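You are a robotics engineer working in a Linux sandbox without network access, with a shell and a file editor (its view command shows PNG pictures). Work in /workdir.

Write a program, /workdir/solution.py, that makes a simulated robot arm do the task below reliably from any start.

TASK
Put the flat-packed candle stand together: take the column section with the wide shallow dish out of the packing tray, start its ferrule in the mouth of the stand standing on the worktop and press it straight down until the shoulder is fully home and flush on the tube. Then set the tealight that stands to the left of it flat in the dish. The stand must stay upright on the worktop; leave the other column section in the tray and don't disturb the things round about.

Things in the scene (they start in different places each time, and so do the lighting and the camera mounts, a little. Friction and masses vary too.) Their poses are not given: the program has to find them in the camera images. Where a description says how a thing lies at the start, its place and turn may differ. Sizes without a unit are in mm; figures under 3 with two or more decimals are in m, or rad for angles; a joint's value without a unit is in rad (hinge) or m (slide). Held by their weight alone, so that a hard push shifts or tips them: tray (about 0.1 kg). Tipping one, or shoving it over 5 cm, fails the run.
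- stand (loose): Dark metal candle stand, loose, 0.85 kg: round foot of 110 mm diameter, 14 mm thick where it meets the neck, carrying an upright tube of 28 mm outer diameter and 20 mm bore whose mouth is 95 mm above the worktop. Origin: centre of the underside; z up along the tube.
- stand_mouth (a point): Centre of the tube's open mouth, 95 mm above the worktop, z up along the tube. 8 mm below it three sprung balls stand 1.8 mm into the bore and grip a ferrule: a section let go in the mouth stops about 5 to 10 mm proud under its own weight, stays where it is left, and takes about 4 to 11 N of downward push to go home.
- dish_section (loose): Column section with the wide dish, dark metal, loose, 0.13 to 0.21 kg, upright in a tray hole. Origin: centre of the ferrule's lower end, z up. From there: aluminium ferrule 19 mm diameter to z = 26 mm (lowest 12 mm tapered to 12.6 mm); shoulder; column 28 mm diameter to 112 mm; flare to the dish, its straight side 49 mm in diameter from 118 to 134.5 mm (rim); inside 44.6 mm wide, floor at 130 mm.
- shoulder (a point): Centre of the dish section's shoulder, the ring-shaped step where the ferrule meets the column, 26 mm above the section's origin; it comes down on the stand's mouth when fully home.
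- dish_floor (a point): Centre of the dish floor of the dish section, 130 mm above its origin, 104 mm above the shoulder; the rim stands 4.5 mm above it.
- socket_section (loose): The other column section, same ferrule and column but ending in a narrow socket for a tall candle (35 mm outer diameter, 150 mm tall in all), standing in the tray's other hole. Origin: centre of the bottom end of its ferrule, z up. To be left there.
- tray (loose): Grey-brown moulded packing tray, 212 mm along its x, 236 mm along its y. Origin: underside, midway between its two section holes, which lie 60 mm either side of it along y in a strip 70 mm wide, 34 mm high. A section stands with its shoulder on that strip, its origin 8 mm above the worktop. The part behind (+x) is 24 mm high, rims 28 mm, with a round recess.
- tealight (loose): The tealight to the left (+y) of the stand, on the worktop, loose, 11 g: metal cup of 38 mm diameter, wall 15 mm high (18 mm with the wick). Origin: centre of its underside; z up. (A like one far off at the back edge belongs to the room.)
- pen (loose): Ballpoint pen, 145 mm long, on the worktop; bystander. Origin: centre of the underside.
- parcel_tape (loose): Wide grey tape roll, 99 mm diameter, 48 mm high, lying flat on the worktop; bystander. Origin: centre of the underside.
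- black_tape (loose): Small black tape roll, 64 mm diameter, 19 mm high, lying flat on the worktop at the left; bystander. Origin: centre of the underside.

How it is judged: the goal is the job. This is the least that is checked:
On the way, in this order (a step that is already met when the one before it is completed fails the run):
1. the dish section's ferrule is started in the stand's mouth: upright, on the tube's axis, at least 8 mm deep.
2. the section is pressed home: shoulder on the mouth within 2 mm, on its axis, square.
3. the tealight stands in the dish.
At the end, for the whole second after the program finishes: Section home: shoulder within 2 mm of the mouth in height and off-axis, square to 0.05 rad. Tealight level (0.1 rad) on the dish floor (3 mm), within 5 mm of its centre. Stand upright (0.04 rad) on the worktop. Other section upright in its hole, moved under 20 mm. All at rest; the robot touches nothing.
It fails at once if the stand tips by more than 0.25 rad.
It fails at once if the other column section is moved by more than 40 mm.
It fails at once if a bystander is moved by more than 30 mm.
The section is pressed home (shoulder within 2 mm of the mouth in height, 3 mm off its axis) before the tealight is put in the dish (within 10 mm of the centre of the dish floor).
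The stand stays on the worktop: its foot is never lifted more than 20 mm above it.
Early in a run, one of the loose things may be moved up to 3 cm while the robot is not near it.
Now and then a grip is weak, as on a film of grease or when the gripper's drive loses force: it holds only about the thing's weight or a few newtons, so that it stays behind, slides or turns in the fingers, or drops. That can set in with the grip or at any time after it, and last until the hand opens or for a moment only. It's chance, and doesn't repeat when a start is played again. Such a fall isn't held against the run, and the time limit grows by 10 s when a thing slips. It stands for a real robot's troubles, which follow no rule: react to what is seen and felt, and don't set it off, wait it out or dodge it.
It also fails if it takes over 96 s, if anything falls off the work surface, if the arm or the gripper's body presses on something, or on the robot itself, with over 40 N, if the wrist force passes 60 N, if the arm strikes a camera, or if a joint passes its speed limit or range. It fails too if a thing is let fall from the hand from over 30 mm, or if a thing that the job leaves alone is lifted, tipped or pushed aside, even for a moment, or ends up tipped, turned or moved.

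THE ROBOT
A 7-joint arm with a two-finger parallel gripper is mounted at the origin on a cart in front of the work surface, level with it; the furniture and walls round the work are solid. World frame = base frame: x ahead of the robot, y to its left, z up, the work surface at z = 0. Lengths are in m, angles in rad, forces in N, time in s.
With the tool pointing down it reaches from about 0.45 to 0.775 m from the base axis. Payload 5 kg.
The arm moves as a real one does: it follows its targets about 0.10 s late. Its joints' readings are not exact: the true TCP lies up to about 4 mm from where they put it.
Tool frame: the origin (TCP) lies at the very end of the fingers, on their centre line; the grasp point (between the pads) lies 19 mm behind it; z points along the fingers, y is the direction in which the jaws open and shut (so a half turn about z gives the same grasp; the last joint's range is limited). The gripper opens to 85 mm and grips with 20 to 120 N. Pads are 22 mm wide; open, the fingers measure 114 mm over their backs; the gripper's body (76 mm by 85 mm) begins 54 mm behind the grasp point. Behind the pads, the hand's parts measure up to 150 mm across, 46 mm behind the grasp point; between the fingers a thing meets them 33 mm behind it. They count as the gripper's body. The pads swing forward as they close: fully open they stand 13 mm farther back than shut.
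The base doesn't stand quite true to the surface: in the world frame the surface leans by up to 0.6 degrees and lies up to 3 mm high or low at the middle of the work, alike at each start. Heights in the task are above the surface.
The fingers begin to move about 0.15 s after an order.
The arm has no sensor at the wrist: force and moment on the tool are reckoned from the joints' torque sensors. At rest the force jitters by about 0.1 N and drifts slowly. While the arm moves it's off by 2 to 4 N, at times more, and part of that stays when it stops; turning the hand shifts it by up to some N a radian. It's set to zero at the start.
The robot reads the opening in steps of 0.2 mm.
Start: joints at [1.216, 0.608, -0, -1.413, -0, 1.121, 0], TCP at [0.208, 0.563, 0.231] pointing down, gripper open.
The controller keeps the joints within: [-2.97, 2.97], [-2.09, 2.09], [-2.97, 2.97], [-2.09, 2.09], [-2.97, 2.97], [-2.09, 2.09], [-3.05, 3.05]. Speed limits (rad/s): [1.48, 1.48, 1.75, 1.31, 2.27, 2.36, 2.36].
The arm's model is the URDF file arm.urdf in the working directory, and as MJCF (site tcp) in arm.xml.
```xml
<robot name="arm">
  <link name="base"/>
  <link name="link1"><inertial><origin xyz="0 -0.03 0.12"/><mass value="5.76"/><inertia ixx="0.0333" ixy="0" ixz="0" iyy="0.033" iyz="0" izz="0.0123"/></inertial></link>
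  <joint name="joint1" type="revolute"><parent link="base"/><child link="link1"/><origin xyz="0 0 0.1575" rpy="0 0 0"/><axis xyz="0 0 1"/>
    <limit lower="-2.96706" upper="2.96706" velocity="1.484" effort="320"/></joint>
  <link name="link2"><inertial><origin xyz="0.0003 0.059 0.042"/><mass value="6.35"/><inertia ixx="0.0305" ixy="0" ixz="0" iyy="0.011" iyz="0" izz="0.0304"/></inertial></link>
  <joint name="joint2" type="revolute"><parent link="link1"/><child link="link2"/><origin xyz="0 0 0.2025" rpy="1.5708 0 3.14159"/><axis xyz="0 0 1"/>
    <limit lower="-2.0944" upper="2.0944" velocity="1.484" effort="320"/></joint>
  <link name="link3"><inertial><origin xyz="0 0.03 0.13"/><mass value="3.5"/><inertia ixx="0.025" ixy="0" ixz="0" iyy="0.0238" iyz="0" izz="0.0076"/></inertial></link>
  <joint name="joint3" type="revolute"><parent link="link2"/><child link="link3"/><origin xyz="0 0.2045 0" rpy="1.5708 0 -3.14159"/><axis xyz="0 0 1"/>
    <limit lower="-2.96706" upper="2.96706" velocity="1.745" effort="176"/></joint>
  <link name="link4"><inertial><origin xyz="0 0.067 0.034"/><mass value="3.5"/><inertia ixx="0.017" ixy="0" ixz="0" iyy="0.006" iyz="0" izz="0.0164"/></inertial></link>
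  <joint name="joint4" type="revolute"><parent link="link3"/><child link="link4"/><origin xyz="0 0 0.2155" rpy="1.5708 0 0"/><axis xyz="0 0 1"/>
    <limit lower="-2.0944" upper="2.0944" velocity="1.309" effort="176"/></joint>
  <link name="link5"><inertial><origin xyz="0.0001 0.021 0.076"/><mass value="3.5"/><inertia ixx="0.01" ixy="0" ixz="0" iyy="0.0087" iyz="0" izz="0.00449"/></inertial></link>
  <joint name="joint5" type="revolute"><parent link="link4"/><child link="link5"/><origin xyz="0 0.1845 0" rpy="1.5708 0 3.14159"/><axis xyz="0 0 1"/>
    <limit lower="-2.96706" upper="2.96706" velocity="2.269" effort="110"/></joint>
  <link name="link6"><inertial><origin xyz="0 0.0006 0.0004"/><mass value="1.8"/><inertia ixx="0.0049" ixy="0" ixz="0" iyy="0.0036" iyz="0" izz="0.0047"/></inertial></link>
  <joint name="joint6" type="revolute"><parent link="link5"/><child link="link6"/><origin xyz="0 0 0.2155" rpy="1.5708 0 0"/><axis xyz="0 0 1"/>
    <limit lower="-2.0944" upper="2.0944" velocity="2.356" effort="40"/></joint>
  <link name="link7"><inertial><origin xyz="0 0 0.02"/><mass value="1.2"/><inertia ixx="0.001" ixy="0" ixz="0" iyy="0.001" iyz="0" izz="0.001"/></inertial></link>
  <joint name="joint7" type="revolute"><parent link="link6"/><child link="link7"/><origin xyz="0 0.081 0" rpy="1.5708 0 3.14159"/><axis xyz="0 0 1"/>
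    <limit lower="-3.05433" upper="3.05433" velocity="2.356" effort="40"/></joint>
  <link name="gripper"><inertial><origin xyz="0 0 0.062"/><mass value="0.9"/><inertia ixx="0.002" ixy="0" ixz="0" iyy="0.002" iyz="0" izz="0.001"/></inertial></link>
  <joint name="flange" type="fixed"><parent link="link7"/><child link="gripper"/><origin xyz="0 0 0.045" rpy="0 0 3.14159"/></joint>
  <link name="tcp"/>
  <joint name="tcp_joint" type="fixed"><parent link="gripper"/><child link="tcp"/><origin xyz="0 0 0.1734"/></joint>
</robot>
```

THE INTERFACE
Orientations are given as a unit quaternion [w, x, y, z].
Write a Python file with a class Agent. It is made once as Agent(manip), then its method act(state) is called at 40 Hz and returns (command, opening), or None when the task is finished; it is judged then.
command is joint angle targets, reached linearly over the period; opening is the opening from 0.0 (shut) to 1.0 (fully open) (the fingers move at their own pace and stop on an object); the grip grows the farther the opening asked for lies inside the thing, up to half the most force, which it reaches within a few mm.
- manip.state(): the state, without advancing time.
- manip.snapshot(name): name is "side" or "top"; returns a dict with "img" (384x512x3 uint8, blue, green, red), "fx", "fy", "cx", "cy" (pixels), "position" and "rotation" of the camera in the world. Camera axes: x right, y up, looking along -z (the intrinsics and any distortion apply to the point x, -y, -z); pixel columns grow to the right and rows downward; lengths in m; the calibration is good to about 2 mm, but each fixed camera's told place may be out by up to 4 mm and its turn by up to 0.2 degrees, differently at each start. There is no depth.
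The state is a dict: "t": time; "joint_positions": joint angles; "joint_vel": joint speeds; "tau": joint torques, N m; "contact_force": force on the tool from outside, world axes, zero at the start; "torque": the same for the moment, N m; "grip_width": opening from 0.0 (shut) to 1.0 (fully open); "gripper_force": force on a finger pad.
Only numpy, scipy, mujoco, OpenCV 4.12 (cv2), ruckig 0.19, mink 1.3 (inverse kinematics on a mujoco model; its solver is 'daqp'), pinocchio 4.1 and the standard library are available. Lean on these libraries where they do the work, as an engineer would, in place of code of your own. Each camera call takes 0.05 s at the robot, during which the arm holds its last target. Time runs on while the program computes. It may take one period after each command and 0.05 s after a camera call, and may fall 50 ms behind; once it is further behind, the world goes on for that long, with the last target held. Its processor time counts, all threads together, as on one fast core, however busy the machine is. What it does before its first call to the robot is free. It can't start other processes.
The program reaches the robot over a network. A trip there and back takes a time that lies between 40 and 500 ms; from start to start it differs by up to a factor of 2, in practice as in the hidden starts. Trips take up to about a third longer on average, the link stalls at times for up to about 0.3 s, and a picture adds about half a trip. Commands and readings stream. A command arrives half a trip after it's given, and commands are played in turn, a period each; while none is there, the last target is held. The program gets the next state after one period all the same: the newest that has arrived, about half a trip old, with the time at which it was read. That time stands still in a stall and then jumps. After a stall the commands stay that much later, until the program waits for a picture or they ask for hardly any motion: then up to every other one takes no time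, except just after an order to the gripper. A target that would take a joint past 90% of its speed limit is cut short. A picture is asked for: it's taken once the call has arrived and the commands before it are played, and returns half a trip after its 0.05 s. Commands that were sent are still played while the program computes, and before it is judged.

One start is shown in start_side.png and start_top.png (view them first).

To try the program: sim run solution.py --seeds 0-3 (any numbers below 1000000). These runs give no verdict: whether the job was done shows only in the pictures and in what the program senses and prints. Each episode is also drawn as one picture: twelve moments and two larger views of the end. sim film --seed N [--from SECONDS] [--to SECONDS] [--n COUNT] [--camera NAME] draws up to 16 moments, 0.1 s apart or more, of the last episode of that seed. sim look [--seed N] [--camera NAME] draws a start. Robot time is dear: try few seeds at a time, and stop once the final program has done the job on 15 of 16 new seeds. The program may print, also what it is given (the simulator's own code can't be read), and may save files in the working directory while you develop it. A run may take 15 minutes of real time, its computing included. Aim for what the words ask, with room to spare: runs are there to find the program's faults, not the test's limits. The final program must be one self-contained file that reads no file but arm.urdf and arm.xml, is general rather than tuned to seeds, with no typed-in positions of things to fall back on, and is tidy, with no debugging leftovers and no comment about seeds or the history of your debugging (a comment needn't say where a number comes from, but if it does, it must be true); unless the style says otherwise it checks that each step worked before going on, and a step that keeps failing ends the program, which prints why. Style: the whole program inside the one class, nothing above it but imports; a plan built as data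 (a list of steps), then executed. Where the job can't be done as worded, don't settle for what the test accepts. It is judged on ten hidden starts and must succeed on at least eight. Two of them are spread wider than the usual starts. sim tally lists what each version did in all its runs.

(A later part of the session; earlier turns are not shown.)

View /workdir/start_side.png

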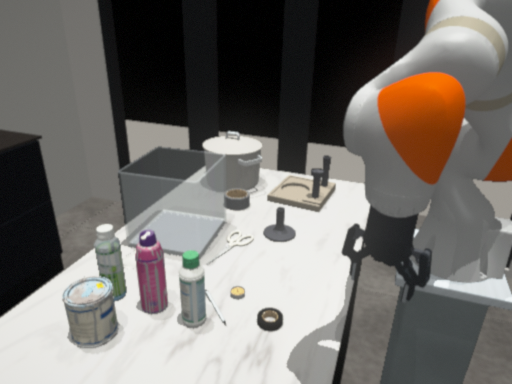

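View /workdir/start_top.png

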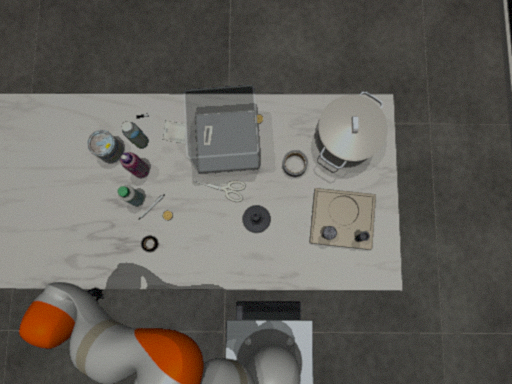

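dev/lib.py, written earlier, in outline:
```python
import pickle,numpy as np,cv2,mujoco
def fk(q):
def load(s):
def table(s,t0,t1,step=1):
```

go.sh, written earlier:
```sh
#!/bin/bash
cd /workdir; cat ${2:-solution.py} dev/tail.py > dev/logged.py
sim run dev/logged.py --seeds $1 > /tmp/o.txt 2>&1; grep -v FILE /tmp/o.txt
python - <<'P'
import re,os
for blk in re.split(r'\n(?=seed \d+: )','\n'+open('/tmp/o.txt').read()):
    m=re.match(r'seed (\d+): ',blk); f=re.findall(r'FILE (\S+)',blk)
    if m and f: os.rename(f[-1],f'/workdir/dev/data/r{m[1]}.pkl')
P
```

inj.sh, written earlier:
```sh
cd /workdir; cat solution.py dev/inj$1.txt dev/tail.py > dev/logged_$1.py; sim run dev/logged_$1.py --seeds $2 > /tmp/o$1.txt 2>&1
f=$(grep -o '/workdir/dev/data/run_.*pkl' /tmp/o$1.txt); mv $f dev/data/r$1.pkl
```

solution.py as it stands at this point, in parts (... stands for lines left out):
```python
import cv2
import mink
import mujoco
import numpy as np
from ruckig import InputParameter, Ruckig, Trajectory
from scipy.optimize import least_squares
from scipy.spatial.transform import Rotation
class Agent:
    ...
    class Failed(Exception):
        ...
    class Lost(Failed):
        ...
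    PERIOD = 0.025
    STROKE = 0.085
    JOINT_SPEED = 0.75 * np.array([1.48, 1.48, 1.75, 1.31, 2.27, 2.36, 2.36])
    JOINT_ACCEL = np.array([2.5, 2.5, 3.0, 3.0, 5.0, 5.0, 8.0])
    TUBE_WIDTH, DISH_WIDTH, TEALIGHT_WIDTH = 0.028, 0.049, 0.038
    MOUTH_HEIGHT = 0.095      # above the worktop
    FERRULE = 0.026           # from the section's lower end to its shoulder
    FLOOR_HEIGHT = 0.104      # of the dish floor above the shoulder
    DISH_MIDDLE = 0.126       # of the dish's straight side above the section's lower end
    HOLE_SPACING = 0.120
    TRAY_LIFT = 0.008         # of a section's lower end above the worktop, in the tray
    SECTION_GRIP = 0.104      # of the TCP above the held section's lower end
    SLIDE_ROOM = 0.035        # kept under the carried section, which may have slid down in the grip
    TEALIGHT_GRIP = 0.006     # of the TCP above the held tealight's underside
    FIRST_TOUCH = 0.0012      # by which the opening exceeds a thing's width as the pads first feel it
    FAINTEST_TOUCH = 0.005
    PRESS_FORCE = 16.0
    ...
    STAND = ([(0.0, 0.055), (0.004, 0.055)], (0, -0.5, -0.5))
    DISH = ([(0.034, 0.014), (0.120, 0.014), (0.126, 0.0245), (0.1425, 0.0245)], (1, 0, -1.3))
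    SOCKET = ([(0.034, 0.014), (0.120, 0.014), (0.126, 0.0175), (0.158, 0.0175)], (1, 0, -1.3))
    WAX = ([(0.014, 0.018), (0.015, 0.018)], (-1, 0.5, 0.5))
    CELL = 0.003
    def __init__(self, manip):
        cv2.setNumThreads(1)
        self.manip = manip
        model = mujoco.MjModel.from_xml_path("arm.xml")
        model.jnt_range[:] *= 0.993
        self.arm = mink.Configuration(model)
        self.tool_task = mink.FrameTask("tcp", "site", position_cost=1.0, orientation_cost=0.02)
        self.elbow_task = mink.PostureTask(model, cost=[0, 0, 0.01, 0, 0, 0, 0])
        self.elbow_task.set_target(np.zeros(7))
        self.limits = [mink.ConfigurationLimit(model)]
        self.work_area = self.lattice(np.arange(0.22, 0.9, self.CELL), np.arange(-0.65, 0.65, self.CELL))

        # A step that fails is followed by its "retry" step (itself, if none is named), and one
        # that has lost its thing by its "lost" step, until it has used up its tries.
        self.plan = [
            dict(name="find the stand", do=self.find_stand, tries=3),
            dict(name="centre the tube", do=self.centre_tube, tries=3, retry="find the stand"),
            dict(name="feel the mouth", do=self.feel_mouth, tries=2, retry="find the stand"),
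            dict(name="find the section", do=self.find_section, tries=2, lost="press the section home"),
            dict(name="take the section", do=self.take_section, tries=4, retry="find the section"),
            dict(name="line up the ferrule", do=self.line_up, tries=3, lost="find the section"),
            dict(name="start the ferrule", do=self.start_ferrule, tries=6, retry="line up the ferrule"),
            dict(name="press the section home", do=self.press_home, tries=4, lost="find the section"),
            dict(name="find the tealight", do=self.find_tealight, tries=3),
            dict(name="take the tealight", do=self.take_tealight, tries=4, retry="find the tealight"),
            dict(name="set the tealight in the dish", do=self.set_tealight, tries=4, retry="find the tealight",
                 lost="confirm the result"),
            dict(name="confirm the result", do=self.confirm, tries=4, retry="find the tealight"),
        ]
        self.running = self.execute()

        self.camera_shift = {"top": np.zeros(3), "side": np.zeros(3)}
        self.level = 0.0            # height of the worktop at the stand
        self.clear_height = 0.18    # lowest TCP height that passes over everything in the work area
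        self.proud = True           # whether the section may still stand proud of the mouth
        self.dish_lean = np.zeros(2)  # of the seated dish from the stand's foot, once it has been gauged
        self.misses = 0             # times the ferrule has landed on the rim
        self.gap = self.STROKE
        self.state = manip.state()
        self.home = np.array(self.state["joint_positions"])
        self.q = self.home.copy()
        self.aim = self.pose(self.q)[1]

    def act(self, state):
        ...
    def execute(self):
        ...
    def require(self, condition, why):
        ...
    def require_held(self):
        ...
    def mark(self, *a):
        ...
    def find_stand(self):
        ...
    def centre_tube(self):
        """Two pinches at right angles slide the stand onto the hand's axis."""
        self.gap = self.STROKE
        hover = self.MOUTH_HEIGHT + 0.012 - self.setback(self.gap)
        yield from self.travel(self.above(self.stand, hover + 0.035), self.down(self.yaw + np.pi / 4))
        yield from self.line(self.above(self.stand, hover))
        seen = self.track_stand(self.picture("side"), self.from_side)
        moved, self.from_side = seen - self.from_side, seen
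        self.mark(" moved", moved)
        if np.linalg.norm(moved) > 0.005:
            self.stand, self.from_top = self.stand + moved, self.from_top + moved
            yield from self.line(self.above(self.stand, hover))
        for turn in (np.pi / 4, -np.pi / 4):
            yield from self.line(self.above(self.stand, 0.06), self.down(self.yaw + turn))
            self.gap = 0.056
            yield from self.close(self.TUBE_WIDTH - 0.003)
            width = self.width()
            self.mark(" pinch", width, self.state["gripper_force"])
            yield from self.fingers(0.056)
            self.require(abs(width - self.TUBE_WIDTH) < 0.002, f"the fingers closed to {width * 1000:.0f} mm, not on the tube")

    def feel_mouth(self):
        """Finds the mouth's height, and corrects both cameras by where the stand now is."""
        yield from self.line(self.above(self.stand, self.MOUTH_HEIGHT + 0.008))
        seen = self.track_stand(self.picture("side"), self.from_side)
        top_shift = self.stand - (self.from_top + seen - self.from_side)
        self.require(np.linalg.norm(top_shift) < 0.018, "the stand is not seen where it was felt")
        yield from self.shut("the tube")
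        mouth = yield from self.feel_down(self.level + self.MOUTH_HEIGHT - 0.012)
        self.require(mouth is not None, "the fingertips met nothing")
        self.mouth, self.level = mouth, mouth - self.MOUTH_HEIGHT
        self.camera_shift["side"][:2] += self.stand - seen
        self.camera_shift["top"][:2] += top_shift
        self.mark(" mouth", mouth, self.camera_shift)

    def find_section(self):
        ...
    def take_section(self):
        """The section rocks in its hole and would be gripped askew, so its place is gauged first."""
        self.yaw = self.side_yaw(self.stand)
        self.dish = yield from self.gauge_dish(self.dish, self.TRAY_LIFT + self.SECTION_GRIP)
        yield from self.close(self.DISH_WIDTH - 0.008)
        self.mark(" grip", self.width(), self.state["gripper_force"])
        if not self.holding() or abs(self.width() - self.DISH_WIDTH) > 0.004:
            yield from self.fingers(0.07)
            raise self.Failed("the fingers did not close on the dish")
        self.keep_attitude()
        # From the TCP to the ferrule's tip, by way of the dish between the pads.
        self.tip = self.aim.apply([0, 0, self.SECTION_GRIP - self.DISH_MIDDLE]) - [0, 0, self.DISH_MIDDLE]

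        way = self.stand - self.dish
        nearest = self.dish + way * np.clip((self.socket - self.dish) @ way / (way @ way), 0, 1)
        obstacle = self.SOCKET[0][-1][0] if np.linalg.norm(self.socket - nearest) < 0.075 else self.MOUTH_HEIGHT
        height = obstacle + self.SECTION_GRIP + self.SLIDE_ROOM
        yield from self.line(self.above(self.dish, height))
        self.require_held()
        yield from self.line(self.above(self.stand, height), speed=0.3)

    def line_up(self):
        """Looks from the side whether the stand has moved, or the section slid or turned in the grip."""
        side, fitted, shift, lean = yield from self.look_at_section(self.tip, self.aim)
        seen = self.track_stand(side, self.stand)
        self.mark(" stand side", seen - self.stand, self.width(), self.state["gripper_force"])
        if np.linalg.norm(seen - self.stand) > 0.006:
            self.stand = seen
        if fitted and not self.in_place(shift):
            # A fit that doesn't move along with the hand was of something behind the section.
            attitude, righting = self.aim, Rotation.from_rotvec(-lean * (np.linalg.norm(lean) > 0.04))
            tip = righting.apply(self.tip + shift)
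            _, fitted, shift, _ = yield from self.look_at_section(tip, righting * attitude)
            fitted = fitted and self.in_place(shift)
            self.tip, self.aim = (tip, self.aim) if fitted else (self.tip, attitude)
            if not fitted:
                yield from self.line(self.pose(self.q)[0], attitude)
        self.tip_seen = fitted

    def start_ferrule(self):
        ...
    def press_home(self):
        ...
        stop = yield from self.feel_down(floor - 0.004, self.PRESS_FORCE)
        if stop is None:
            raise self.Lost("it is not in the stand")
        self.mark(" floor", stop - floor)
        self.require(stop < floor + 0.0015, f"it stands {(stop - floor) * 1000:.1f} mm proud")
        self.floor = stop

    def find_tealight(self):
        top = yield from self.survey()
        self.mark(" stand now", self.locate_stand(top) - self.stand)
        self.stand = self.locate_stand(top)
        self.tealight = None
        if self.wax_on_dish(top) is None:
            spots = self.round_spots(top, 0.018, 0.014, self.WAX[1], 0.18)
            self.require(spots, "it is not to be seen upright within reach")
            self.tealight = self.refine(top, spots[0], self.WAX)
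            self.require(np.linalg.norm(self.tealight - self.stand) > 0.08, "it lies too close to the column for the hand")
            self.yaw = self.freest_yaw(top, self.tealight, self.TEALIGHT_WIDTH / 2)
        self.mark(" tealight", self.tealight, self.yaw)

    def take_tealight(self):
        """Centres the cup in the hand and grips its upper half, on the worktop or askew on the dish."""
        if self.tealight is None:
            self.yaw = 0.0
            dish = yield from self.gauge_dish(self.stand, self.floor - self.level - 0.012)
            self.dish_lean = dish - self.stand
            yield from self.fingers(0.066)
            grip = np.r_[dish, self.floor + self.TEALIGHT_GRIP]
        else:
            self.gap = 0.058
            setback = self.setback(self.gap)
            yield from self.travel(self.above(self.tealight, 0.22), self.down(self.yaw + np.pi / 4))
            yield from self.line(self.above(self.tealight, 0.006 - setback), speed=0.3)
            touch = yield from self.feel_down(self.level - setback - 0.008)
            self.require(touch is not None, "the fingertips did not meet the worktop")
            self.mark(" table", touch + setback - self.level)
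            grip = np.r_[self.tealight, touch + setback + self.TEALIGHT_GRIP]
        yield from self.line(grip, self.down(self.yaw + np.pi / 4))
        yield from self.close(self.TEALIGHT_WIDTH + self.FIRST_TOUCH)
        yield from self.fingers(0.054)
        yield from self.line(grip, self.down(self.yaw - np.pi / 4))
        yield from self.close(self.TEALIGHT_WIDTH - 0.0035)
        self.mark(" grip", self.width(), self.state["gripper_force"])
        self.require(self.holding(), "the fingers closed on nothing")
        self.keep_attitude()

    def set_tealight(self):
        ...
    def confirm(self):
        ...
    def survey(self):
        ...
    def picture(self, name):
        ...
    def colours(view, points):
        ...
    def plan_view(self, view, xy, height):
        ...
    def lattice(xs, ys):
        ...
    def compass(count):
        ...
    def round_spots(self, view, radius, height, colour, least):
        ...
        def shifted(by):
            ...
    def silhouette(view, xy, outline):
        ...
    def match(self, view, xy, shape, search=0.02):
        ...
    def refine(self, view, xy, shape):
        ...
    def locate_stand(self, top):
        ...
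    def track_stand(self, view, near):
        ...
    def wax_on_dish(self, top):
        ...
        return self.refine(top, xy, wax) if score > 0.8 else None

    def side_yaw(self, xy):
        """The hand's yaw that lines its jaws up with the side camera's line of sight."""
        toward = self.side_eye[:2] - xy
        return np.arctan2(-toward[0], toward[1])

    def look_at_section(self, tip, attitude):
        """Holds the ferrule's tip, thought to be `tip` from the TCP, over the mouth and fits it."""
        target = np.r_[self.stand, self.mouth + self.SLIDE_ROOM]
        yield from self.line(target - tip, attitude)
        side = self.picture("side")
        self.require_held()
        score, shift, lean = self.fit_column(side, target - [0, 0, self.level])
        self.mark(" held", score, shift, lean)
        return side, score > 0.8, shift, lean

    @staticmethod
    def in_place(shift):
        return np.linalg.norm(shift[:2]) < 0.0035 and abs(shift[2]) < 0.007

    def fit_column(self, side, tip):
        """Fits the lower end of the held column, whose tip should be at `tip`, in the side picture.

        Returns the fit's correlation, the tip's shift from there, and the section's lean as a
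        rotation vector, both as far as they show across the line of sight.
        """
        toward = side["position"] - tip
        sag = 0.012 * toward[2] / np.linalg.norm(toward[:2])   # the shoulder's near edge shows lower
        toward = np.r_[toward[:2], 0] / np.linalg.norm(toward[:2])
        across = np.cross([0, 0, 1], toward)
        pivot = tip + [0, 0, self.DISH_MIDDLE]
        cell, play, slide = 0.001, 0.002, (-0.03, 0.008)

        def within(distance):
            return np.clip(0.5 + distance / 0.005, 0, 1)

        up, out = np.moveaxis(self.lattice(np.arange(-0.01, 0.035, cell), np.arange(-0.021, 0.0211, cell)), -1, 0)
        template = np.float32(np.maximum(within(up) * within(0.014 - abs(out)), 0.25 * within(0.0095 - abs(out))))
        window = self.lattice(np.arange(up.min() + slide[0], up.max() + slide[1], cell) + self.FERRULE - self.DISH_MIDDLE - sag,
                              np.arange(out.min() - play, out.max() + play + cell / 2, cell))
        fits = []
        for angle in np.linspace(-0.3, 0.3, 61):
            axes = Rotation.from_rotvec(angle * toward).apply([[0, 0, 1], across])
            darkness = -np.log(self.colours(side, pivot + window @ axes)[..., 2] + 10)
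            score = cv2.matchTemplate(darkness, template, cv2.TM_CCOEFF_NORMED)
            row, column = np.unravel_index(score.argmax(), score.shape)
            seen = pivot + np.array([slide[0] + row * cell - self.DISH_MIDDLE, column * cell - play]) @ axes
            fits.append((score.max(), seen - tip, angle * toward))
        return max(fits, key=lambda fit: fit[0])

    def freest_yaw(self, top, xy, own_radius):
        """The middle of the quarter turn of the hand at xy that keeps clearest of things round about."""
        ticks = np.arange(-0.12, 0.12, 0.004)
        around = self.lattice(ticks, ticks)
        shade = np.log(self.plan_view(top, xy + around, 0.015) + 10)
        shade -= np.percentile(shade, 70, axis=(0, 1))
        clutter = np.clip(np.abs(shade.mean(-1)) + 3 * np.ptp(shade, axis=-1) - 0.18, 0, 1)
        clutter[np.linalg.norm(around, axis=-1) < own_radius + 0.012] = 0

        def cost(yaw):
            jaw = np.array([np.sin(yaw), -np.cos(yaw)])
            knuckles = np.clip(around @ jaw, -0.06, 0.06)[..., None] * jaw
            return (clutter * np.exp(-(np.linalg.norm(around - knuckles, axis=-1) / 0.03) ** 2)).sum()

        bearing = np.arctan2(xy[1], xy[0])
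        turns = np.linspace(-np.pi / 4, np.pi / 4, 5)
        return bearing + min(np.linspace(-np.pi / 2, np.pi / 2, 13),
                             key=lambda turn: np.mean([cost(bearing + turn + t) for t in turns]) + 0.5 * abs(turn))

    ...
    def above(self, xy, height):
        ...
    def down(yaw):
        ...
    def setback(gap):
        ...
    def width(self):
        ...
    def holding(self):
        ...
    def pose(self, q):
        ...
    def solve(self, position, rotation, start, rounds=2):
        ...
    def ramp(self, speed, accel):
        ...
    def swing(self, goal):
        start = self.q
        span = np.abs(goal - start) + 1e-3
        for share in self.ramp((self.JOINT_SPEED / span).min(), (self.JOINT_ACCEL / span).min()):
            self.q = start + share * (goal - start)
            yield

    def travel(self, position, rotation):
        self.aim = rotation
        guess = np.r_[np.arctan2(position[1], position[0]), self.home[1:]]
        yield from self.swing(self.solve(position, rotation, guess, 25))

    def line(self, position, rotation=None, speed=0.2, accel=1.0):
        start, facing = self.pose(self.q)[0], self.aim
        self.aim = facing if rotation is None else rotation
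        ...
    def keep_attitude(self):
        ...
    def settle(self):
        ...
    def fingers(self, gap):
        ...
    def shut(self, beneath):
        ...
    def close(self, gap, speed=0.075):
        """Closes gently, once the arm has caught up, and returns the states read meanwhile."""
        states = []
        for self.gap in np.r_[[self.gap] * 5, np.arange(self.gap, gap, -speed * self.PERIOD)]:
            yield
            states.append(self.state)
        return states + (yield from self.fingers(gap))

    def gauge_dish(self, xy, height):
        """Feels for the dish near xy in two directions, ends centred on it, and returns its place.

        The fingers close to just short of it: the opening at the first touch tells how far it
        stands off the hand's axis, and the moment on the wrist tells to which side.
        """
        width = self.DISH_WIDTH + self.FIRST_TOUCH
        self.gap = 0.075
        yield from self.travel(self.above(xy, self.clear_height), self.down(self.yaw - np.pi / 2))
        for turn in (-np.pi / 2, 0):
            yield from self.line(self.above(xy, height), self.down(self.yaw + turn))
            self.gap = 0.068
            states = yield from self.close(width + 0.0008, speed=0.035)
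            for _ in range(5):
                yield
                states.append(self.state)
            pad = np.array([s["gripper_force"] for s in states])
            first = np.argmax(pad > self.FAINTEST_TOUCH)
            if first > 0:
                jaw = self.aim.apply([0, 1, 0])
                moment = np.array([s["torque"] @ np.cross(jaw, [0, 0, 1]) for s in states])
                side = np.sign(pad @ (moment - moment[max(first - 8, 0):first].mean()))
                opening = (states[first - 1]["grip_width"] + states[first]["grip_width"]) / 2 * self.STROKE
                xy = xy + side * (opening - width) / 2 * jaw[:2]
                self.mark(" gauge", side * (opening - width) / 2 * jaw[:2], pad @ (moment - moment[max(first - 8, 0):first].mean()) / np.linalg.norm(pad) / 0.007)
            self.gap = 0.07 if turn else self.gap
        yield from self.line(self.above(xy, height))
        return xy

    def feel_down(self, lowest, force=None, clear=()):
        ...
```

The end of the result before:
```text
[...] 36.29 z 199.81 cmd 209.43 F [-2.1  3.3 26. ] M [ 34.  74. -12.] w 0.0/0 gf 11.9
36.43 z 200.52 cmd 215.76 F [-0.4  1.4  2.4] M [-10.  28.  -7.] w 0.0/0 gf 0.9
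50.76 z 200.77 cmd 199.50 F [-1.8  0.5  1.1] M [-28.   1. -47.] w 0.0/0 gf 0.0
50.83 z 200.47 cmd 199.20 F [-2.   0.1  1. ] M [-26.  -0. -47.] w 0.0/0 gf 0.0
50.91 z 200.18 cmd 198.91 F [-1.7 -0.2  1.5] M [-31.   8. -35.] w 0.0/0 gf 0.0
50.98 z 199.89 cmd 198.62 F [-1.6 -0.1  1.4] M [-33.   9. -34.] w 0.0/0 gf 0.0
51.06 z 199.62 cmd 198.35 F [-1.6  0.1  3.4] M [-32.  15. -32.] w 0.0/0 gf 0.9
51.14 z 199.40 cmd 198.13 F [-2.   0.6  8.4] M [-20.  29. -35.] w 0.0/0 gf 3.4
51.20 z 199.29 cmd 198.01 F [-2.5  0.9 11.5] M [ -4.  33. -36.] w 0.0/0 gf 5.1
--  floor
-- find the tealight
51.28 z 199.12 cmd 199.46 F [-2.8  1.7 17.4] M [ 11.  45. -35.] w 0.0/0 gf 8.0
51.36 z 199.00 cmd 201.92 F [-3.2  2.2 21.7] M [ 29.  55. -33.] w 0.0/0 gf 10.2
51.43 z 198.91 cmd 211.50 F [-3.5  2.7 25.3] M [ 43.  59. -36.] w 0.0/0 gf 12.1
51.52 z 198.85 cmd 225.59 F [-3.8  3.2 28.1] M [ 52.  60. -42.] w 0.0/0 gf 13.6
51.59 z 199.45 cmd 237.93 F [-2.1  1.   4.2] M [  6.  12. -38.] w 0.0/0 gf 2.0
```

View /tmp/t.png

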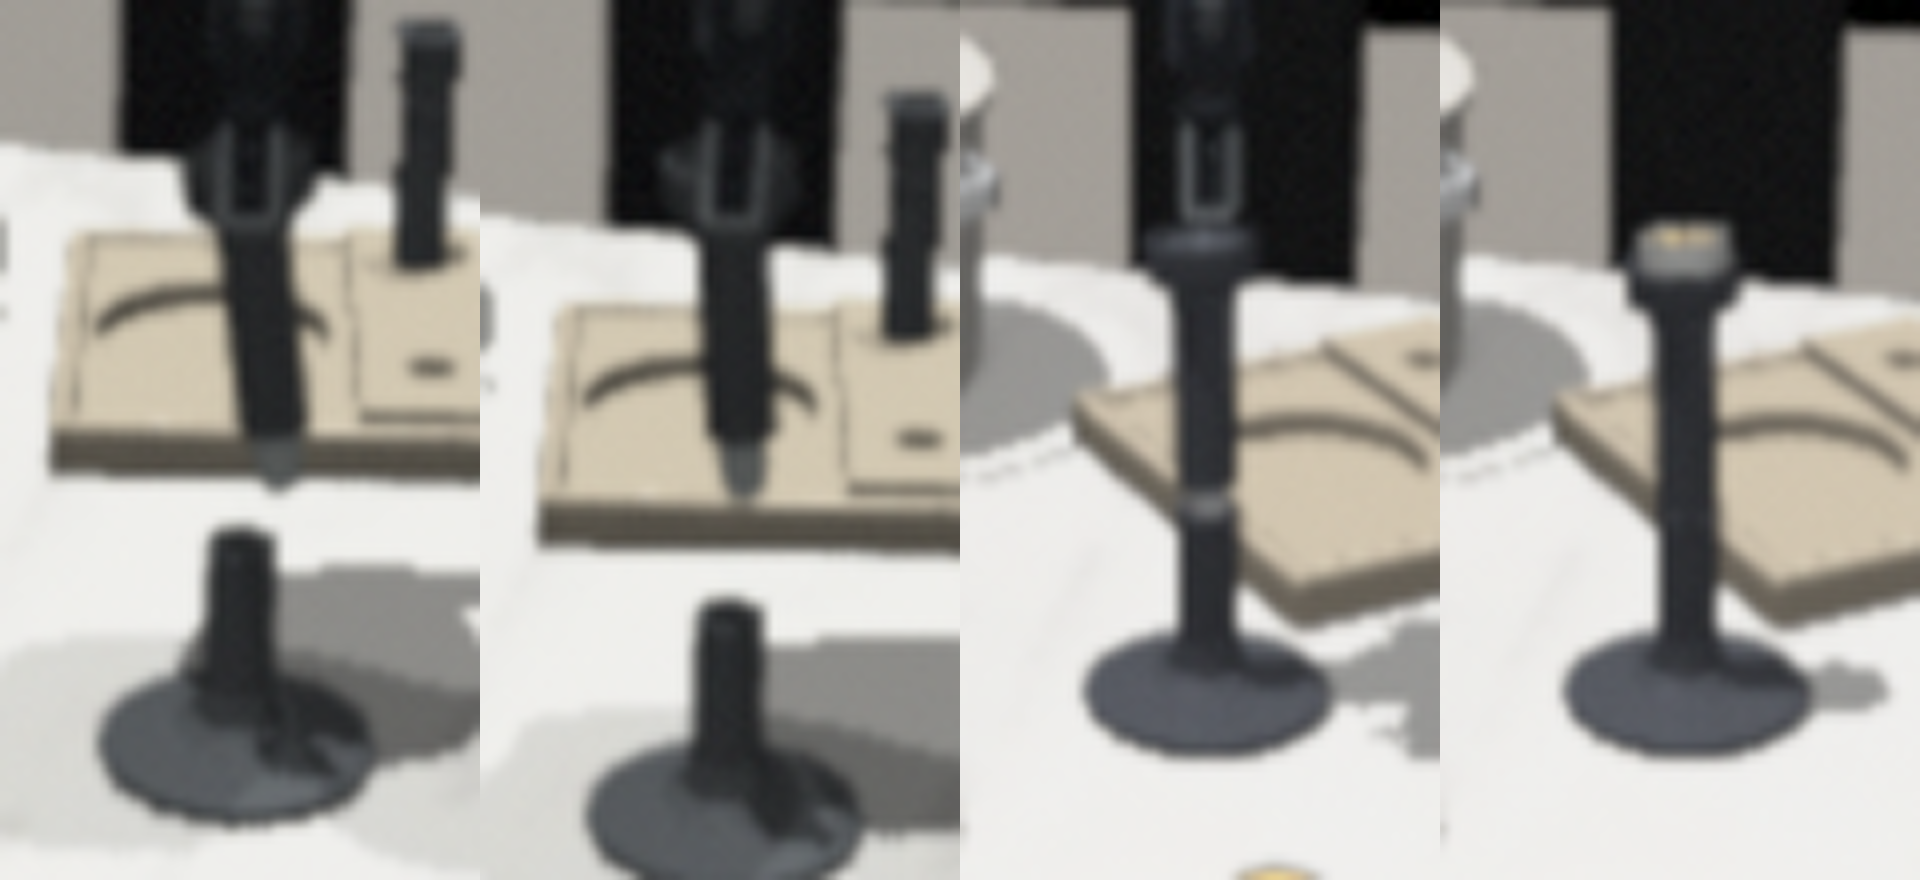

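```bash
cd /workdir; python - <<'E'
s=open('solution.py').read()
def cut(a,b,new):
    global s
    i=s.index(a); j=s.index(b,i); s=s[:i]+new+s[j:]
cut("        cell, play, slide","    def freest_yaw",'''        cell, play, slide = 0.001, 0.002, (-0.028, 0.012)

        def within(distance):
            return np.clip(0.5 + distance / 0.005, 0, 1)

        up, out = np.moveaxis(self.lattice(np.arange(-0.028, 0.045, cell), np.arange(-0.021, 0.0211, cell)), -1, 0)
        column = within(up) * within(0.014 - abs(out))
        ferrule = within(up + self.FERRULE - sag / 2) * within(np.interp(up, [-0.026, -0.014], [0.0063, 0.0095]) - abs(out))
        # Depending on the light, the aluminium shows anything from bright to nearly as dark as the column.
        templates = [np.float32(np.maximum(column, shade * ferrule)) for shade in (0.1, 0.4, 0.7)]
        window = self.lattice(np.arange(up.min() + slide[0], up.max() + slide[1], cell) + self.FERRULE - self.DISH_MIDDLE - sag,
                              np.arange(out.min() - play, out.max() + play + cell / 2, cell))
        fits = []
        for angle in np.linspace(-0.3, 0.3, 61):
            axes = Rotation.from_rotvec(angle * toward).apply([[0, 0, 1], across])
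            darkness = -np.log(self.colours(side, pivot + window @ axes)[..., 2] + 10)
            score = np.max([cv2.matchTemplate(darkness, t, cv2.TM_CCOEFF_NORMED) for t in templates], axis=0)
            row, place = np.unravel_index(score.argmax(), score.shape)
            seen = pivot + np.array([slide[0] + row * cell - self.DISH_MIDDLE, place * cell - play]) @ axes
            fits.append((score.max(), seen - tip, angle * toward))
        return max(fits, key=lambda fit: fit[0])

''')
open('solution.py','w').write(s)
E
cat > dev/held.py <<'E'
import sys,time; sys.path.insert(0,'dev')
from lib import *
src=open('solution.py').read()
class M:
    def state(s): return dict(joint_positions=np.array([1.216,.608,0,-1.413,0,1.121,0]))
np.set_printoptions(precision=1,suppress=True,linewidth=160)
D=[]
for s in sys.argv[1:]:
    R=load(s); i=[k for k,r in enumerate(R) if r[0]=='mark' and r[2]==' held'][0]
    r=[r for r in R[:i] if r[0]=='pic'][-1]; v=dict(r[3],img=r[3]['img'].astype(np.float32)); p=fk(r[4]); p[2]=.095+.035; D.append((s,v,p))
out={s:'' for s,_,_ in D}
for name,rep in (('base',[]),('narrow',[('-0.021, 0.0211','-0.018, 0.0181')]),('short',[('0.028, 0.045','0.028, 0.032')]),('rowmean',[('            score = np.max([cv2','            darkness -= darkness[:, [0,1,2,-3,-2,-1]].mean(1, keepdims=True)*0.7\n            score = np.max([cv2')])):
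    t=src
    for a,b in rep: t=t.replace(a,b)
    exec(t); A=Agent(M()); print(name,end=' ');t0=time.time()
    for s,v,p in D:
        a,b,c=A.fit_column(v,p); out[s]+=f'{a:.2f} u{b[0]*1e3:5.1f} z{b[2]*1e3:5.1f} {np.linalg.norm(c):.2f} | '
print((time.time()-t0)/len(D))
for s in out: print(s.rjust(4),out[s])
E
python dev/held.py 0 9 20 11 100 101 102 103 104 105 106 107 108 109 B
```

```text
base narrow short rowmean 0.5810579299926758
   0 0.80 u -0.6 z-16.0 0.01 | 0.81 u  0.6 z -3.0 0.02 | 0.90 u -0.7 z -2.0 0.01 | 0.84 u -0.6 z-13.0 0.01 | 
   9 0.94 u -0.5 z -0.0 0.02 | 0.93 u -0.5 z -0.0 0.02 | 0.93 u -0.5 z -0.0 0.02 | 0.94 u -0.5 z -1.0 0.02 | 
  20 0.94 u -3.1 z  1.0 0.01 | 0.93 u -3.1 z  1.0 0.01 | 0.94 u -3.1 z  1.0 0.01 | 0.94 u -3.1 z  1.0 0.01 | 
  11 0.96 u  0.7 z -0.0 0.01 | 0.96 u  0.7 z -1.0 0.01 | 0.96 u  0.7 z -1.0 0.01 | 0.96 u  0.7 z -0.0 0.01 | 
 100 0.92 u -0.5 z -0.0 0.02 | 0.92 u -0.5 z -1.0 0.02 | 0.93 u -0.5 z -0.0 0.02 | 0.94 u -0.4 z  3.0 0.02 | 
 101 0.93 u  0.2 z  2.0 0.01 | 0.92 u  0.2 z  2.0 0.01 | 0.93 u  0.4 z  3.0 0.02 | 0.93 u  0.2 z  5.0 0.01 | 
 102 0.80 u  2.0 z  0.0 0.00 | 0.82 u  2.0 z  1.0 0.00 | 0.85 u  3.0 z -1.0 0.04 | 0.79 u  2.0 z -3.0 0.00 | 
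 103 0.95 u  1.0 z  3.0 0.00 | 0.94 u  1.2 z  2.0 0.01 | 0.95 u  0.7 z  3.0 0.01 | 0.95 u  1.2 z  1.0 0.01 | 
 104 0.81 u-25.4 z-22.8 0.16 | 0.84 u-25.4 z-22.8 0.16 | 0.86 u-25.9 z-22.7 0.19 | 0.86 u-27.4 z-25.4 0.19 | 
 105 0.89 u  1.1 z 12.0 0.01 | 0.87 u  1.1 z 12.0 0.01 | 0.88 u  1.2 z 12.0 0.02 | 0.92 u  1.4 z  5.0 0.02 | 
 106 0.88 u -0.8 z 11.0 0.01 | 0.86 u -0.8 z 11.0 0.01 | 0.87 u -0.8 z 12.0 0.01 | 0.94 u -0.8 z  3.0 0.01 | 
 107 0.88 u  1.0 z  0.0 0.00 | 0.86 u  1.0 z  0.0 0.00 | 0.87 u  1.0 z  4.0 0.00 | 0.91 u  1.2 z  1.0 0.01 | 
 108 0.95 u -1.2 z  1.0 0.01 | 0.95 u -1.2 z  1.0 0.01 | 0.95 u -1.0 z  1.0 0.00 | 0.95 u -1.2 z  0.0 0.01 | 
 109 0.92 u -0.7 z  1.0 0.01 | 0.91 u -0.7 z  1.0 0.01 | 0.93 u -0.7 z  2.0 0.01 | 0.92 u -0.7 z  1.0 0.01 | 
   B 0.86 u-12.3 z-26.5 0.07 | 0.87 u-12.3 z-26.5 0.07 | 0.83 u-12.8 z-11.4 0.11 | 0.93 u-12.3 z-14.4 0.09 |
```

```bash
cd /workdir; python - <<'E'
s=open('dev/held.py').read()
i=s.index("for name,rep in"); j=s.index("    t=src")
s=s[:i]+'''G=[('cv2.matchTemplate(darkness, t,','cv2.matchTemplate(darkness[:, 3:] - darkness[:, :-3], t[:, 3:] - t[:, :-3],')]
RM=[('            score = np.max([cv2','            darkness -= darkness[:, [0,1,2,-3,-2,-1]].mean(1, keepdims=True)*0.8\\n            score = np.max([cv2')]
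SH=[('0.028, 0.045','0.028, 0.034')]
for name,rep in (('grad',G),('grad short',G+SH),('rowmean short',RM+SH),('grad lin',G+SH+[('-np.log(self.colours(side, pivot + window @ axes)[..., 2] + 10)','-np.sqrt(self.colours(side, pivot + window @ axes)[..., 2])')])):
'''+s[j:]
open('dev/held.py','w').write(s)
E
python dev/held.py 0 9 20 11 100 101 102 103 104 105 106 107 108 109 B
```

```text
grad grad short rowmean short grad lin 0.4389403184254964
   0 0.62 u -1.9 z-11.0 0.00 | 0.67 u -1.9 z -3.0 0.00 | 0.91 u -0.7 z -4.0 0.01 | 0.74 u -0.7 z -2.0 0.01 | 
   9 0.80 u -0.2 z  2.0 0.01 | 0.80 u -0.4 z  3.0 0.02 | 0.93 u -0.5 z -1.0 0.02 | 0.83 u -0.5 z  2.0 0.02 | 
  20 0.75 u -3.0 z  7.0 0.01 | 0.75 u -3.0 z  7.0 0.01 | 0.94 u -3.1 z  1.0 0.01 | 0.81 u -3.1 z  5.0 0.01 | 
  11 0.88 u  2.0 z  3.0 0.00 | 0.87 u  2.0 z  3.0 0.00 | 0.96 u  1.0 z  0.0 0.00 | 0.89 u  2.0 z  2.0 0.00 | 
 100 0.72 u  1.0 z  4.0 0.00 | 0.73 u  1.0 z  4.0 0.00 | 0.94 u -0.4 z  3.0 0.02 | 0.81 u  1.0 z  4.0 0.00 | 
 101 0.72 u  0.4 z  8.0 0.02 | 0.75 u  0.2 z  8.0 0.01 | 0.93 u -1.6 z  6.0 0.03 | 0.81 u  0.2 z  7.0 0.01 | 
 102 0.73 u  0.7 z  2.0 0.01 | 0.76 u  0.8 z  3.0 0.01 | 0.82 u  2.0 z -2.0 0.00 | 0.76 u  0.7 z  2.0 0.01 | 
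 103 0.84 u  0.0 z  3.0 0.00 | 0.85 u -0.2 z  3.0 0.01 | 0.95 u  0.7 z  1.0 0.01 | 0.88 u -0.2 z  3.0 0.01 | 
 104 0.70 u -2.0 z 11.0 0.00 | 0.70 u-23.7 z -3.8 0.17 | 0.89 u-27.4 z-25.4 0.19 | 0.70 u-24.4 z -7.7 0.17 | 
 105 0.76 u  0.0 z 11.0 0.00 | 0.76 u  0.1 z 11.0 0.01 | 0.92 u  1.5 z  0.0 0.02 | 0.81 u  0.0 z  7.0 0.00 | 
 106 0.76 u -2.0 z  7.0 0.00 | 0.75 u -2.0 z  7.0 0.00 | 0.94 u -0.8 z  3.0 0.01 | 0.81 u -2.0 z  6.0 0.00 | 
 107 0.66 u  1.2 z  5.0 0.01 | 0.68 u  0.8 z 12.0 0.01 | 0.91 u  1.0 z  1.0 0.00 | 0.75 u  0.8 z  5.0 0.01 | 
 108 0.80 u -1.2 z  4.0 0.01 | 0.81 u -1.2 z  6.0 0.01 | 0.95 u -0.7 z  1.0 0.01 | 0.85 u -1.2 z  4.0 0.01 | 
 109 0.69 u -0.8 z  8.0 0.01 | 0.71 u -0.8 z  9.0 0.01 | 0.92 u -0.7 z  2.0 0.01 | 0.79 u -0.8 z  7.0 0.01 | 
   B 0.73 u-11.1 z  4.5 0.11 | 0.72 u-10.5 z  6.5 0.09 | 0.94 u-11.5 z-14.5 0.07 | 0.79 u-11.8 z-13.5 0.08 |
```

```bash
cd /workdir; python - <<'E'
s=open('solution.py').read()
def cut(a,b,new):
    global s
    i=s.index(a); j=s.index(b,i); s=s[:i]+new+s[j:]
def rep(a,b):
    global s
    assert a in s,a
    s=s.replace(a,b)
rep('0.028, 0.045','0.028, 0.034')
rep('            score = np.max([cv2','            darkness -= 0.8 * darkness[:, np.r_[-3:3]].mean(1, keepdims=True)   # tones down edges behind it\n            score = np.max([cv2')
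rep('''do=self.set_tealight, tries=4, retry="find the tealight",
                 lost="confirm the result")''','''do=self.set_tealight, tries=4, retry="find the tealight")''')
rep('do=self.start_ferrule, tries=6, retry="line up the ferrule")','do=self.start_ferrule, tries=6)')
cut('''        for turn in (np.pi / 4, -np.pi / 4):
            yield from self.line(self.above(self.stand, 0.06)''',"    def feel_mouth",'''        squeezed = self.TUBE_WIDTH - 0.003
        widths = yield from self.pinch_twice(self.above(self.stand, 0.06), 0.056, squeezed, squeezed)
        yield from self.fingers(0.056)
        self.require(np.abs(widths - self.TUBE_WIDTH).max() < 0.002, "the fingers did not close on the tube")

''')
cut("    def line_up","    def find_tealight",'''    def line_up(self):
        """Looks from the side whether the section has slid or turned in the grip, and makes up for it.

        A correction stands only if the next look bears it out; if not, what was fitted was
        something behind the section.
        """
        tip, attitude, error = self.tip, self.aim, np.inf
        self.tip_known = False
        for _ in range(4):
            target = np.r_[self.stand, self.mouth + self.SLIDE_ROOM]
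            yield from self.line(target - tip, attitude)
            side = self.picture("side")
            self.require_held()
            score, shift, lean = self.fit_column(side, target - [0, 0, self.level])
            self.mark(" held", score, shift, lean)
            if score < 0.8 or np.linalg.norm(shift) > 0.7 * error:
                break
            if np.linalg.norm(shift[:2]) < 0.0035 and abs(shift[2]) < 0.007:
                self.tip, self.attitude, self.tip_known = tip, attitude, True
                break
            righting = Rotation.from_rotvec(-lean * (np.linalg.norm(lean) > 0.04))
            tip, attitude, error = righting.apply(tip + shift), righting * attitude, np.linalg.norm(shift)
        seen = self.track_stand(side, self.stand)
        self.mark(" stand side", seen - self.stand, self.width(), self.state["gripper_force"])
        if np.linalg.norm(seen - self.stand) > 0.006:
            self.stand = seen

    def start_ferrule(self):
        """Lowers the ferrule into the mouth as far as it goes, trying round about after a miss."""
        aside = 0.0035 * np.array([(0, 0), (0, 1), (0, -1), (1, 0), (-1, 0)][self.misses % 5])
        room = 0.01 if self.tip_known else self.SLIDE_ROOM
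        yield from self.line(np.r_[self.stand + aside, self.mouth + room] - self.tip, self.attitude)
        entry = self.mouth - self.tip[2]
        clear = [(entry - 0.019, entry - 0.004)] + [(entry + 0.002, np.inf)] * self.tip_known
        lowest = min(entry, self.mouth + self.SECTION_GRIP) - self.FERRULE - 0.006
        stop = yield from self.feel_down(lowest, self.PRESS_FORCE, clear)
        self.mark(" stop", stop and stop - entry + self.FERRULE, self.give)
        # The rim stops it dead, whereas the shoulder comes home only after the sprung balls have given.
        if stop is not None and stop > entry - 0.012 and self.give < 0.004:
            self.misses += 1
            self.tip[2], self.tip_known = self.mouth - stop, True
            yield from self.line(self.pose(self.q)[0] + [0, 0, 0.008])
            raise self.Failed("it landed on the rim")
        self.proud = stop is None or abs(stop - entry + self.FERRULE) > 0.003
        yield from self.fingers(0.064)

    def press_home(self):
        """Presses on the dish floor with shut fingertips, which also measures how far it is in."""
        floor = self.mouth + self.FLOOR_HEIGHT
        self.clear_height = 0.245
        if self.proud:
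            # Part way in, the section may lean, and then wouldn't come down flush.
            self.gap = 0.08
            yield from self.travel(self.above(self.stand, self.clear_height), self.down(self.yaw + np.pi / 4))
            widths = yield from self.pinch_twice(np.r_[self.stand, floor - 0.012], 0.075, *[self.DISH_WIDTH - 0.004] * 2)
            yield from self.fingers(0.064)
            if widths.min() < self.DISH_WIDTH - 0.003:
                raise self.Lost("it is not in the stand")
        start, self.proud = floor + (0.018 if self.proud else 0.006), True
        yield from self.line(np.r_[self.stand, start])
        yield from self.shut("the dish")
        self.floor = yield from self.feel_down(floor - 0.004, self.PRESS_FORCE)
        if self.floor is None:
            raise self.Lost("it is not in the stand")
        self.mark(" floor", self.floor - floor)
        self.require(self.floor < floor + 0.0009, f"it stands {(self.floor - floor) * 1000:.1f} mm proud")

''')
rep('''        self.keep_attitude()
        # From''','''        self.keep_attitude()
        self.attitude = self.aim
        # From''')
rep("self.proud = stop is None or abs(stop - entry + self.FERRULE) > 0.003","self.proud = stop is None or abs(stop - entry + self.FERRULE) > 0.003 or self.misses > 0")
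rep(" or self.misses > 0","")
cut("    def look_at_section","    def fit_column","")
cut('''        yield from self.line(grip, self.down(self.yaw + np.pi / 4))''','''        self.mark(" grip", self.width(), self.state["gripper_force"])
        self.require(self.holding(), "the fingers closed on nothing")''','''        yield from self.pinch_twice(grip, self.gap, self.TEALIGHT_WIDTH + self.FIRST_TOUCH, self.TEALIGHT_WIDTH - 0.0035)
''')
rep('''    def gauge_dish(self''','''    def pinch_twice(self, position, wide, first, second):
        """Centres a round thing by closing on it twice, a quarter turn apart, and stays closed.

        Returns the two openings at which the fingers came to rest.
        """
        widths = []
        for turn, gap in ((np.pi / 4, first), (-np.pi / 4, second)):
            if widths:
                yield from self.fingers(wide)
            yield from self.line(position, self.down(self.yaw + turn))
            self.gap = wide
            yield from self.close(gap)
            widths.append(self.width())
            self.mark(" pinch", self.width(), self.state["gripper_force"])
        return np.array(widths)

    def gauge_dish(self''')
rep('''    def travel(self, position, rotation):
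        self.aim = rotation
''','''    def travel(self, position, rotation):
        self.aim = rotation
''')
open('solution.py','w').write(s)
t=open('dev/injC.txt').read().replace('''    def look_at_section(self,tip,att):
''','''    def line_up(self):
        tip=self.tip
''').replace("return (yield from super().look_at_section(tip,att))","yield from super().line_up()")
open('dev/injC.txt','w').write(t)
t=open('dev/injB.txt').read().replace("yield from self.line(self.pose(self.q)[0],self._a)","self.attitude=self._a; yield from self.line(self.pose(self.q)[0],self._a)")
open('dev/injB.txt','w').write(t)
E
(bash dev/inj.sh B 105 & bash dev/inj.sh C 107 & dev/go.sh 110,111 > /tmp/oD.txt & wait); cat /tmp/oB.txt /tmp/oC.txt /tmp/oD.txt
```

```text
seed 105: ran (88.27 s, 0.75 s of it while the program computed)
  peaks (forces smoothed over 0.04 s; joint_speed as a share of its limit): {'wrist_N': 29.33, 'joint_speed': 0.75}
  printed:
    FILE /workdir/dev/data/run_1799225346700807872.pkl
    0.0 find the stand
    0.0  stand [0.4798 0.1008] [0.0045 0.011 ] 0.2071
    0.0 centre the tube
    2.7  moved [-0.0002 -0.001 ]
    4.5  pinch 0.0268 57.8877
    7.3  pinch 0.0268 58.0382
    7.8 feel the mouth
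    12.4  mouth 0.0929 {'top': array([-0.0014, -0.0089,  0.    ]), 'side': array([0.0032, 0.0031, 0.    ])}
    12.4 find the section
    14.5  stand seen [ 0.0003 -0.0001]
    14.5  dish [ 0.4591 -0.2046] [ 0.49 -0.32] 1.8714685
    14.5 take the section
    21.1  gauge [ 0.0006 -0.0026] 12.8491
    INJECT turned+slid
    22.5  grip 0.0469 59.1963
    25.2 line up the ferrule
    25.2  held 0.93898934 [-0.0105 -0.0026 -0.0146] [-0.0166  0.068   0.    ]
    26.2  held 0.9218594 [-0.0032 -0.0008 -0.001 ] [-0.0024  0.0097  0.    ]
    26.2  stand side [0.0002 0.0004] 0.0469 61.7498
    26.2 start the ferrule
    29.7  stop 0.0216 0.001
    Could not start the ferrule: it landed on the rim. Next: start the ferrule.
    30.0 start the ferrule
    31.7  stop 0.0261 0.0012
    Could not start the ferrule: it landed on the rim. Next: start the ferrule.
    32.0 start the ferrule
    33.5  stop 0.0268 0.0008
    Could not start the ferrule: it landed on the rim. Next: start the ferrule.
    33.8 start the ferrule
    40.6  stop 0.0012 0.0169
    41.1 press the section home
    43.8  floor 0.0011
    Could not press the section home: it stands 1.1 mm proud. Next: press the section home.
    43.8 press the section home
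    46.2  pinch 0.0469 59.4136
    49.1  pinch 0.0469 60.4198
    55.7  floor 0.0
    55.7 find the tealight
    57.6  stand now [0.0001 0.0001]
    57.6  tealight [0.4487 0.2966] 1.3695
    57.6 take the tealight
    62.5  table -0.0009
    63.6  pinch 0.0393 0.0245
    66.2  pinch 0.0352 37.1874
    66.2  grip 0.0352 37.1874
    66.2 set the tealight in the dish
    INJECT drop
    Could not set the tealight in the dish: it slid out of the fingers. Next: find the tealight.
    69.1 find the tealight
    71.0  stand now [ 0. -0.]
    71.0  tealight [0.4912 0.319 ] 1.8849
    71.0 take the tealight
    75.9  table -0.0007
    77.0  pinch 0.0393 0.0234
    79.6  pinch 0.035 24.5682
    79.6  grip 0.035 24.5682
    79.6 set the tealight in the dish
    83.9  seat 0.0004 24.6107
    84.3 confirm the result
    86.3  final [-0.0007  0.001 ] [-0.      0.0001]
    The stand is assembled and the tealight is in its dish.
seed 105 drawn, picture: /workdir/pics/film_30_105.png
1 run
seed 107: ran (88.24 s, 0.38 s of it while the program computed)
  peaks (forces smoothed over 0.04 s; joint_speed as a share of its limit): {'wrist_N': 33.22, 'joint_speed': 0.75}
  printed:
    FILE /workdir/dev/data/run_1799225346921399113.pkl
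    0.0 find the stand
    0.0  stand [ 0.5273 -0.0007] [-0.0019 -0.0048] 1.0458
    0.0 centre the tube
    2.9  moved [-0.0001  0.0002]
    4.8  pinch 0.0268 58.0619
    7.7  pinch 0.0268 58.2801
    8.2 feel the mouth
    12.4  mouth 0.0938 {'top': array([0.0009, 0.0019, 0.    ]), 'side': array([-0.0009, -0.0031,  0.    ])}
    12.4 find the section
    14.6  stand seen [ 0.0019 -0.02  ]
    14.6  dish [ 0.4975 -0.3403] [ 0.415 -0.252] 1.8092315
    14.6 take the section
    19.1  gauge [-0.0031 -0.0008] 15.529
    21.4  gauge [ 0.0002 -0.0009] 26.8246
    22.3  grip 0.0475 60.2235
    24.7 line up the ferrule
    INJECT drop over mouth
    Could not line up the ferrule: it slid out of the fingers. Next: find the section.
    26.0 find the section
    28.1  stand seen [ 0.0004 -0.    ]
    Could not find the section: it is not standing in the tray. Next: press the section home.
    28.1 press the section home
    31.8  pinch 0.0471 61.6066
    34.6  pinch 0.0471 61.7048
    41.3  floor 0.0014
    Could not press the section home: it stands 1.4 mm proud. Next: press the section home.
    41.3 press the section home
    44.2  pinch 0.0469 60.49
    47.0  pinch 0.0469 60.2991
    53.6  floor 0.0001
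    53.6 find the tealight
    55.7  stand now [ 0.0001 -0.    ]
    55.7  tealight [0.4571 0.1422] 0.3016
    55.7 take the tealight
    61.3  table -0.001
    62.4  pinch 0.0393 0.0383
    65.1  pinch 0.0352 36.1445
    65.1  grip 0.0352 36.1445
    65.1 set the tealight in the dish
    INJECT drop at dish
    Could not set the tealight in the dish: it slid out of the fingers. Next: find the tealight.
    67.8 find the tealight
    69.9  stand now [-0.0002  0.0001]
    69.9  tealight None 0.3016
    69.9 take the tealight
    73.7  gauge [-0.0006 -0.    ] 6.8831
    78.3  pinch 0.0393 0.0366
    81.1  pinch 0.0354 41.1034
    81.1  grip 0.0354 41.1034
    81.1 set the tealight in the dish
    83.6  seat 0.0004 41.1078
    84.0 confirm the result
    86.1  final [-0.0003  0.0009] [ 0.     -0.0001]
    The stand is assembled and the tealight is in its dish.
seed 107 drawn, picture: /workdir/pics/film_31_107.png
1 run
seed 110: ran (56.9 s, 0.47 s of it while the program computed)
  peaks (forces smoothed over 0.04 s; joint_speed as a share of its limit): {'wrist_N': 31.55, 'joint_speed': 0.75}
  printed:
    0.0 find the stand
    0.0  stand [ 0.6546 -0.0567] [-0.016   0.0205] -0.0863
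    0.0 centre the tube
    3.1  moved [-0.     -0.0001]
    5.0  pinch 0.0268 58.6189
    7.9  pinch 0.0268 58.4575
    8.5 feel the mouth
    12.2  mouth 0.0952 {'top': array([ 0.0096, -0.0013,  0.    ]), 'side': array([-0.0064,  0.0193,  0.    ])}
    12.2 find the section
    14.5  stand seen [-0.      0.0011]
    14.5  dish [ 0.4569 -0.3018] [ 0.402 -0.196] 1.8185718
    14.5 take the section
    18.9  gauge [-0.0015 -0.0005] 39.502
    21.3  gauge [-0.0004  0.001 ] -18.9617
    22.2  grip 0.0473 59.7749
    24.6 line up the ferrule
    24.7  held 0.8046806 [-0.0019 -0.0007  0.001 ] [-0.  0.  0.]
    24.7  stand side [0.0001 0.0001] 0.0473 61.8685
    24.7 start the ferrule
    31.9  stop 0.001 0.018
    32.4 press the section home
    35.4  floor 0.0
    35.4 find the tealight
    37.6  stand now [ 0.0001 -0.    ]
    37.6  tealight [0.4486 0.3124] 1.3936
    37.6 take the tealight
    43.4  table -0.0032
    44.6  pinch 0.0393 0.033
    47.3  pinch 0.035 21.244
    47.3  grip 0.035 21.244
    47.3 set the tealight in the dish
    52.0  seat 0.001 21.2348
    52.5 confirm the result
    54.7  final [0.0006 0.0007] [0.0001 0.0001]
    The stand is assembled and the tealight is in its dish.
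seed 111: ran (64.29 s, 0.48 s of it while the program computed)
  peaks (forces smoothed over 0.04 s; joint_speed as a share of its limit): {'wrist_N': 30.52, 'joint_speed': 0.75}
  printed:
    0.0 find the stand
    0.0  stand [0.454  0.0589] [-0.0034  0.0047] 0.1291
    0.0 centre the tube
    2.7  moved [-0.0001 -0.0002]
    4.6  pinch 0.0268 58.0075
    7.4  pinch 0.0268 59.0777
    8.0 feel the mouth
    12.3  mouth 0.093 {'top': array([ 0.002 , -0.0005,  0.    ]), 'side': array([-0.0012,  0.0044,  0.    ])}
    12.3 find the section
    14.5  stand seen [-0.0004 -0.0002]
    14.5  dish [ 0.4192 -0.3745] [ 0.397 -0.257] 1.8816242
    14.5 take the section
    18.9  gauge [-0.0016 -0.0004] 14.7997
    21.2  gauge [-0.0002  0.0007] -20.1405
    22.0  grip 0.0475 59.836
    25.1 line up the ferrule
    25.8  held 0.95155895 [-0.0012 -0.0003  0.003 ] [-0.0021  0.0098  0.    ]
    25.8  stand side [-0.0001 -0.0002] 0.0473 61.8101
    25.8 start the ferrule
    33.1  stop 0.0053 0.016
    33.5 press the section home
    35.9  pinch 0.0471 61.9852
    38.6  pinch 0.0471 61.9068
    45.5  floor 0.0002
    45.5 find the tealight
    47.6  stand now [-0. -0.]
    47.6  tealight [0.5431 0.2901] 0.4906
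    47.6 take the tealight
    51.9  table -0.0
    52.9  pinch 0.0393 0.0
    55.6  pinch 0.0354 40.2178
    55.6  grip 0.0354 40.2178
    55.6 set the tealight in the dish
    59.8  seat 0.001 40.2046
    60.3 confirm the result
    62.2  final [-0.0003 -0.0023] [ 0.0001 -0.0001]
    The stand is assembled and the tealight is in its dish.
seed 110 drawn, picture: /workdir/pics/film_33_110.png
seed 111 drawn, picture: /workdir/pics/film_33_111.png
2 run
```

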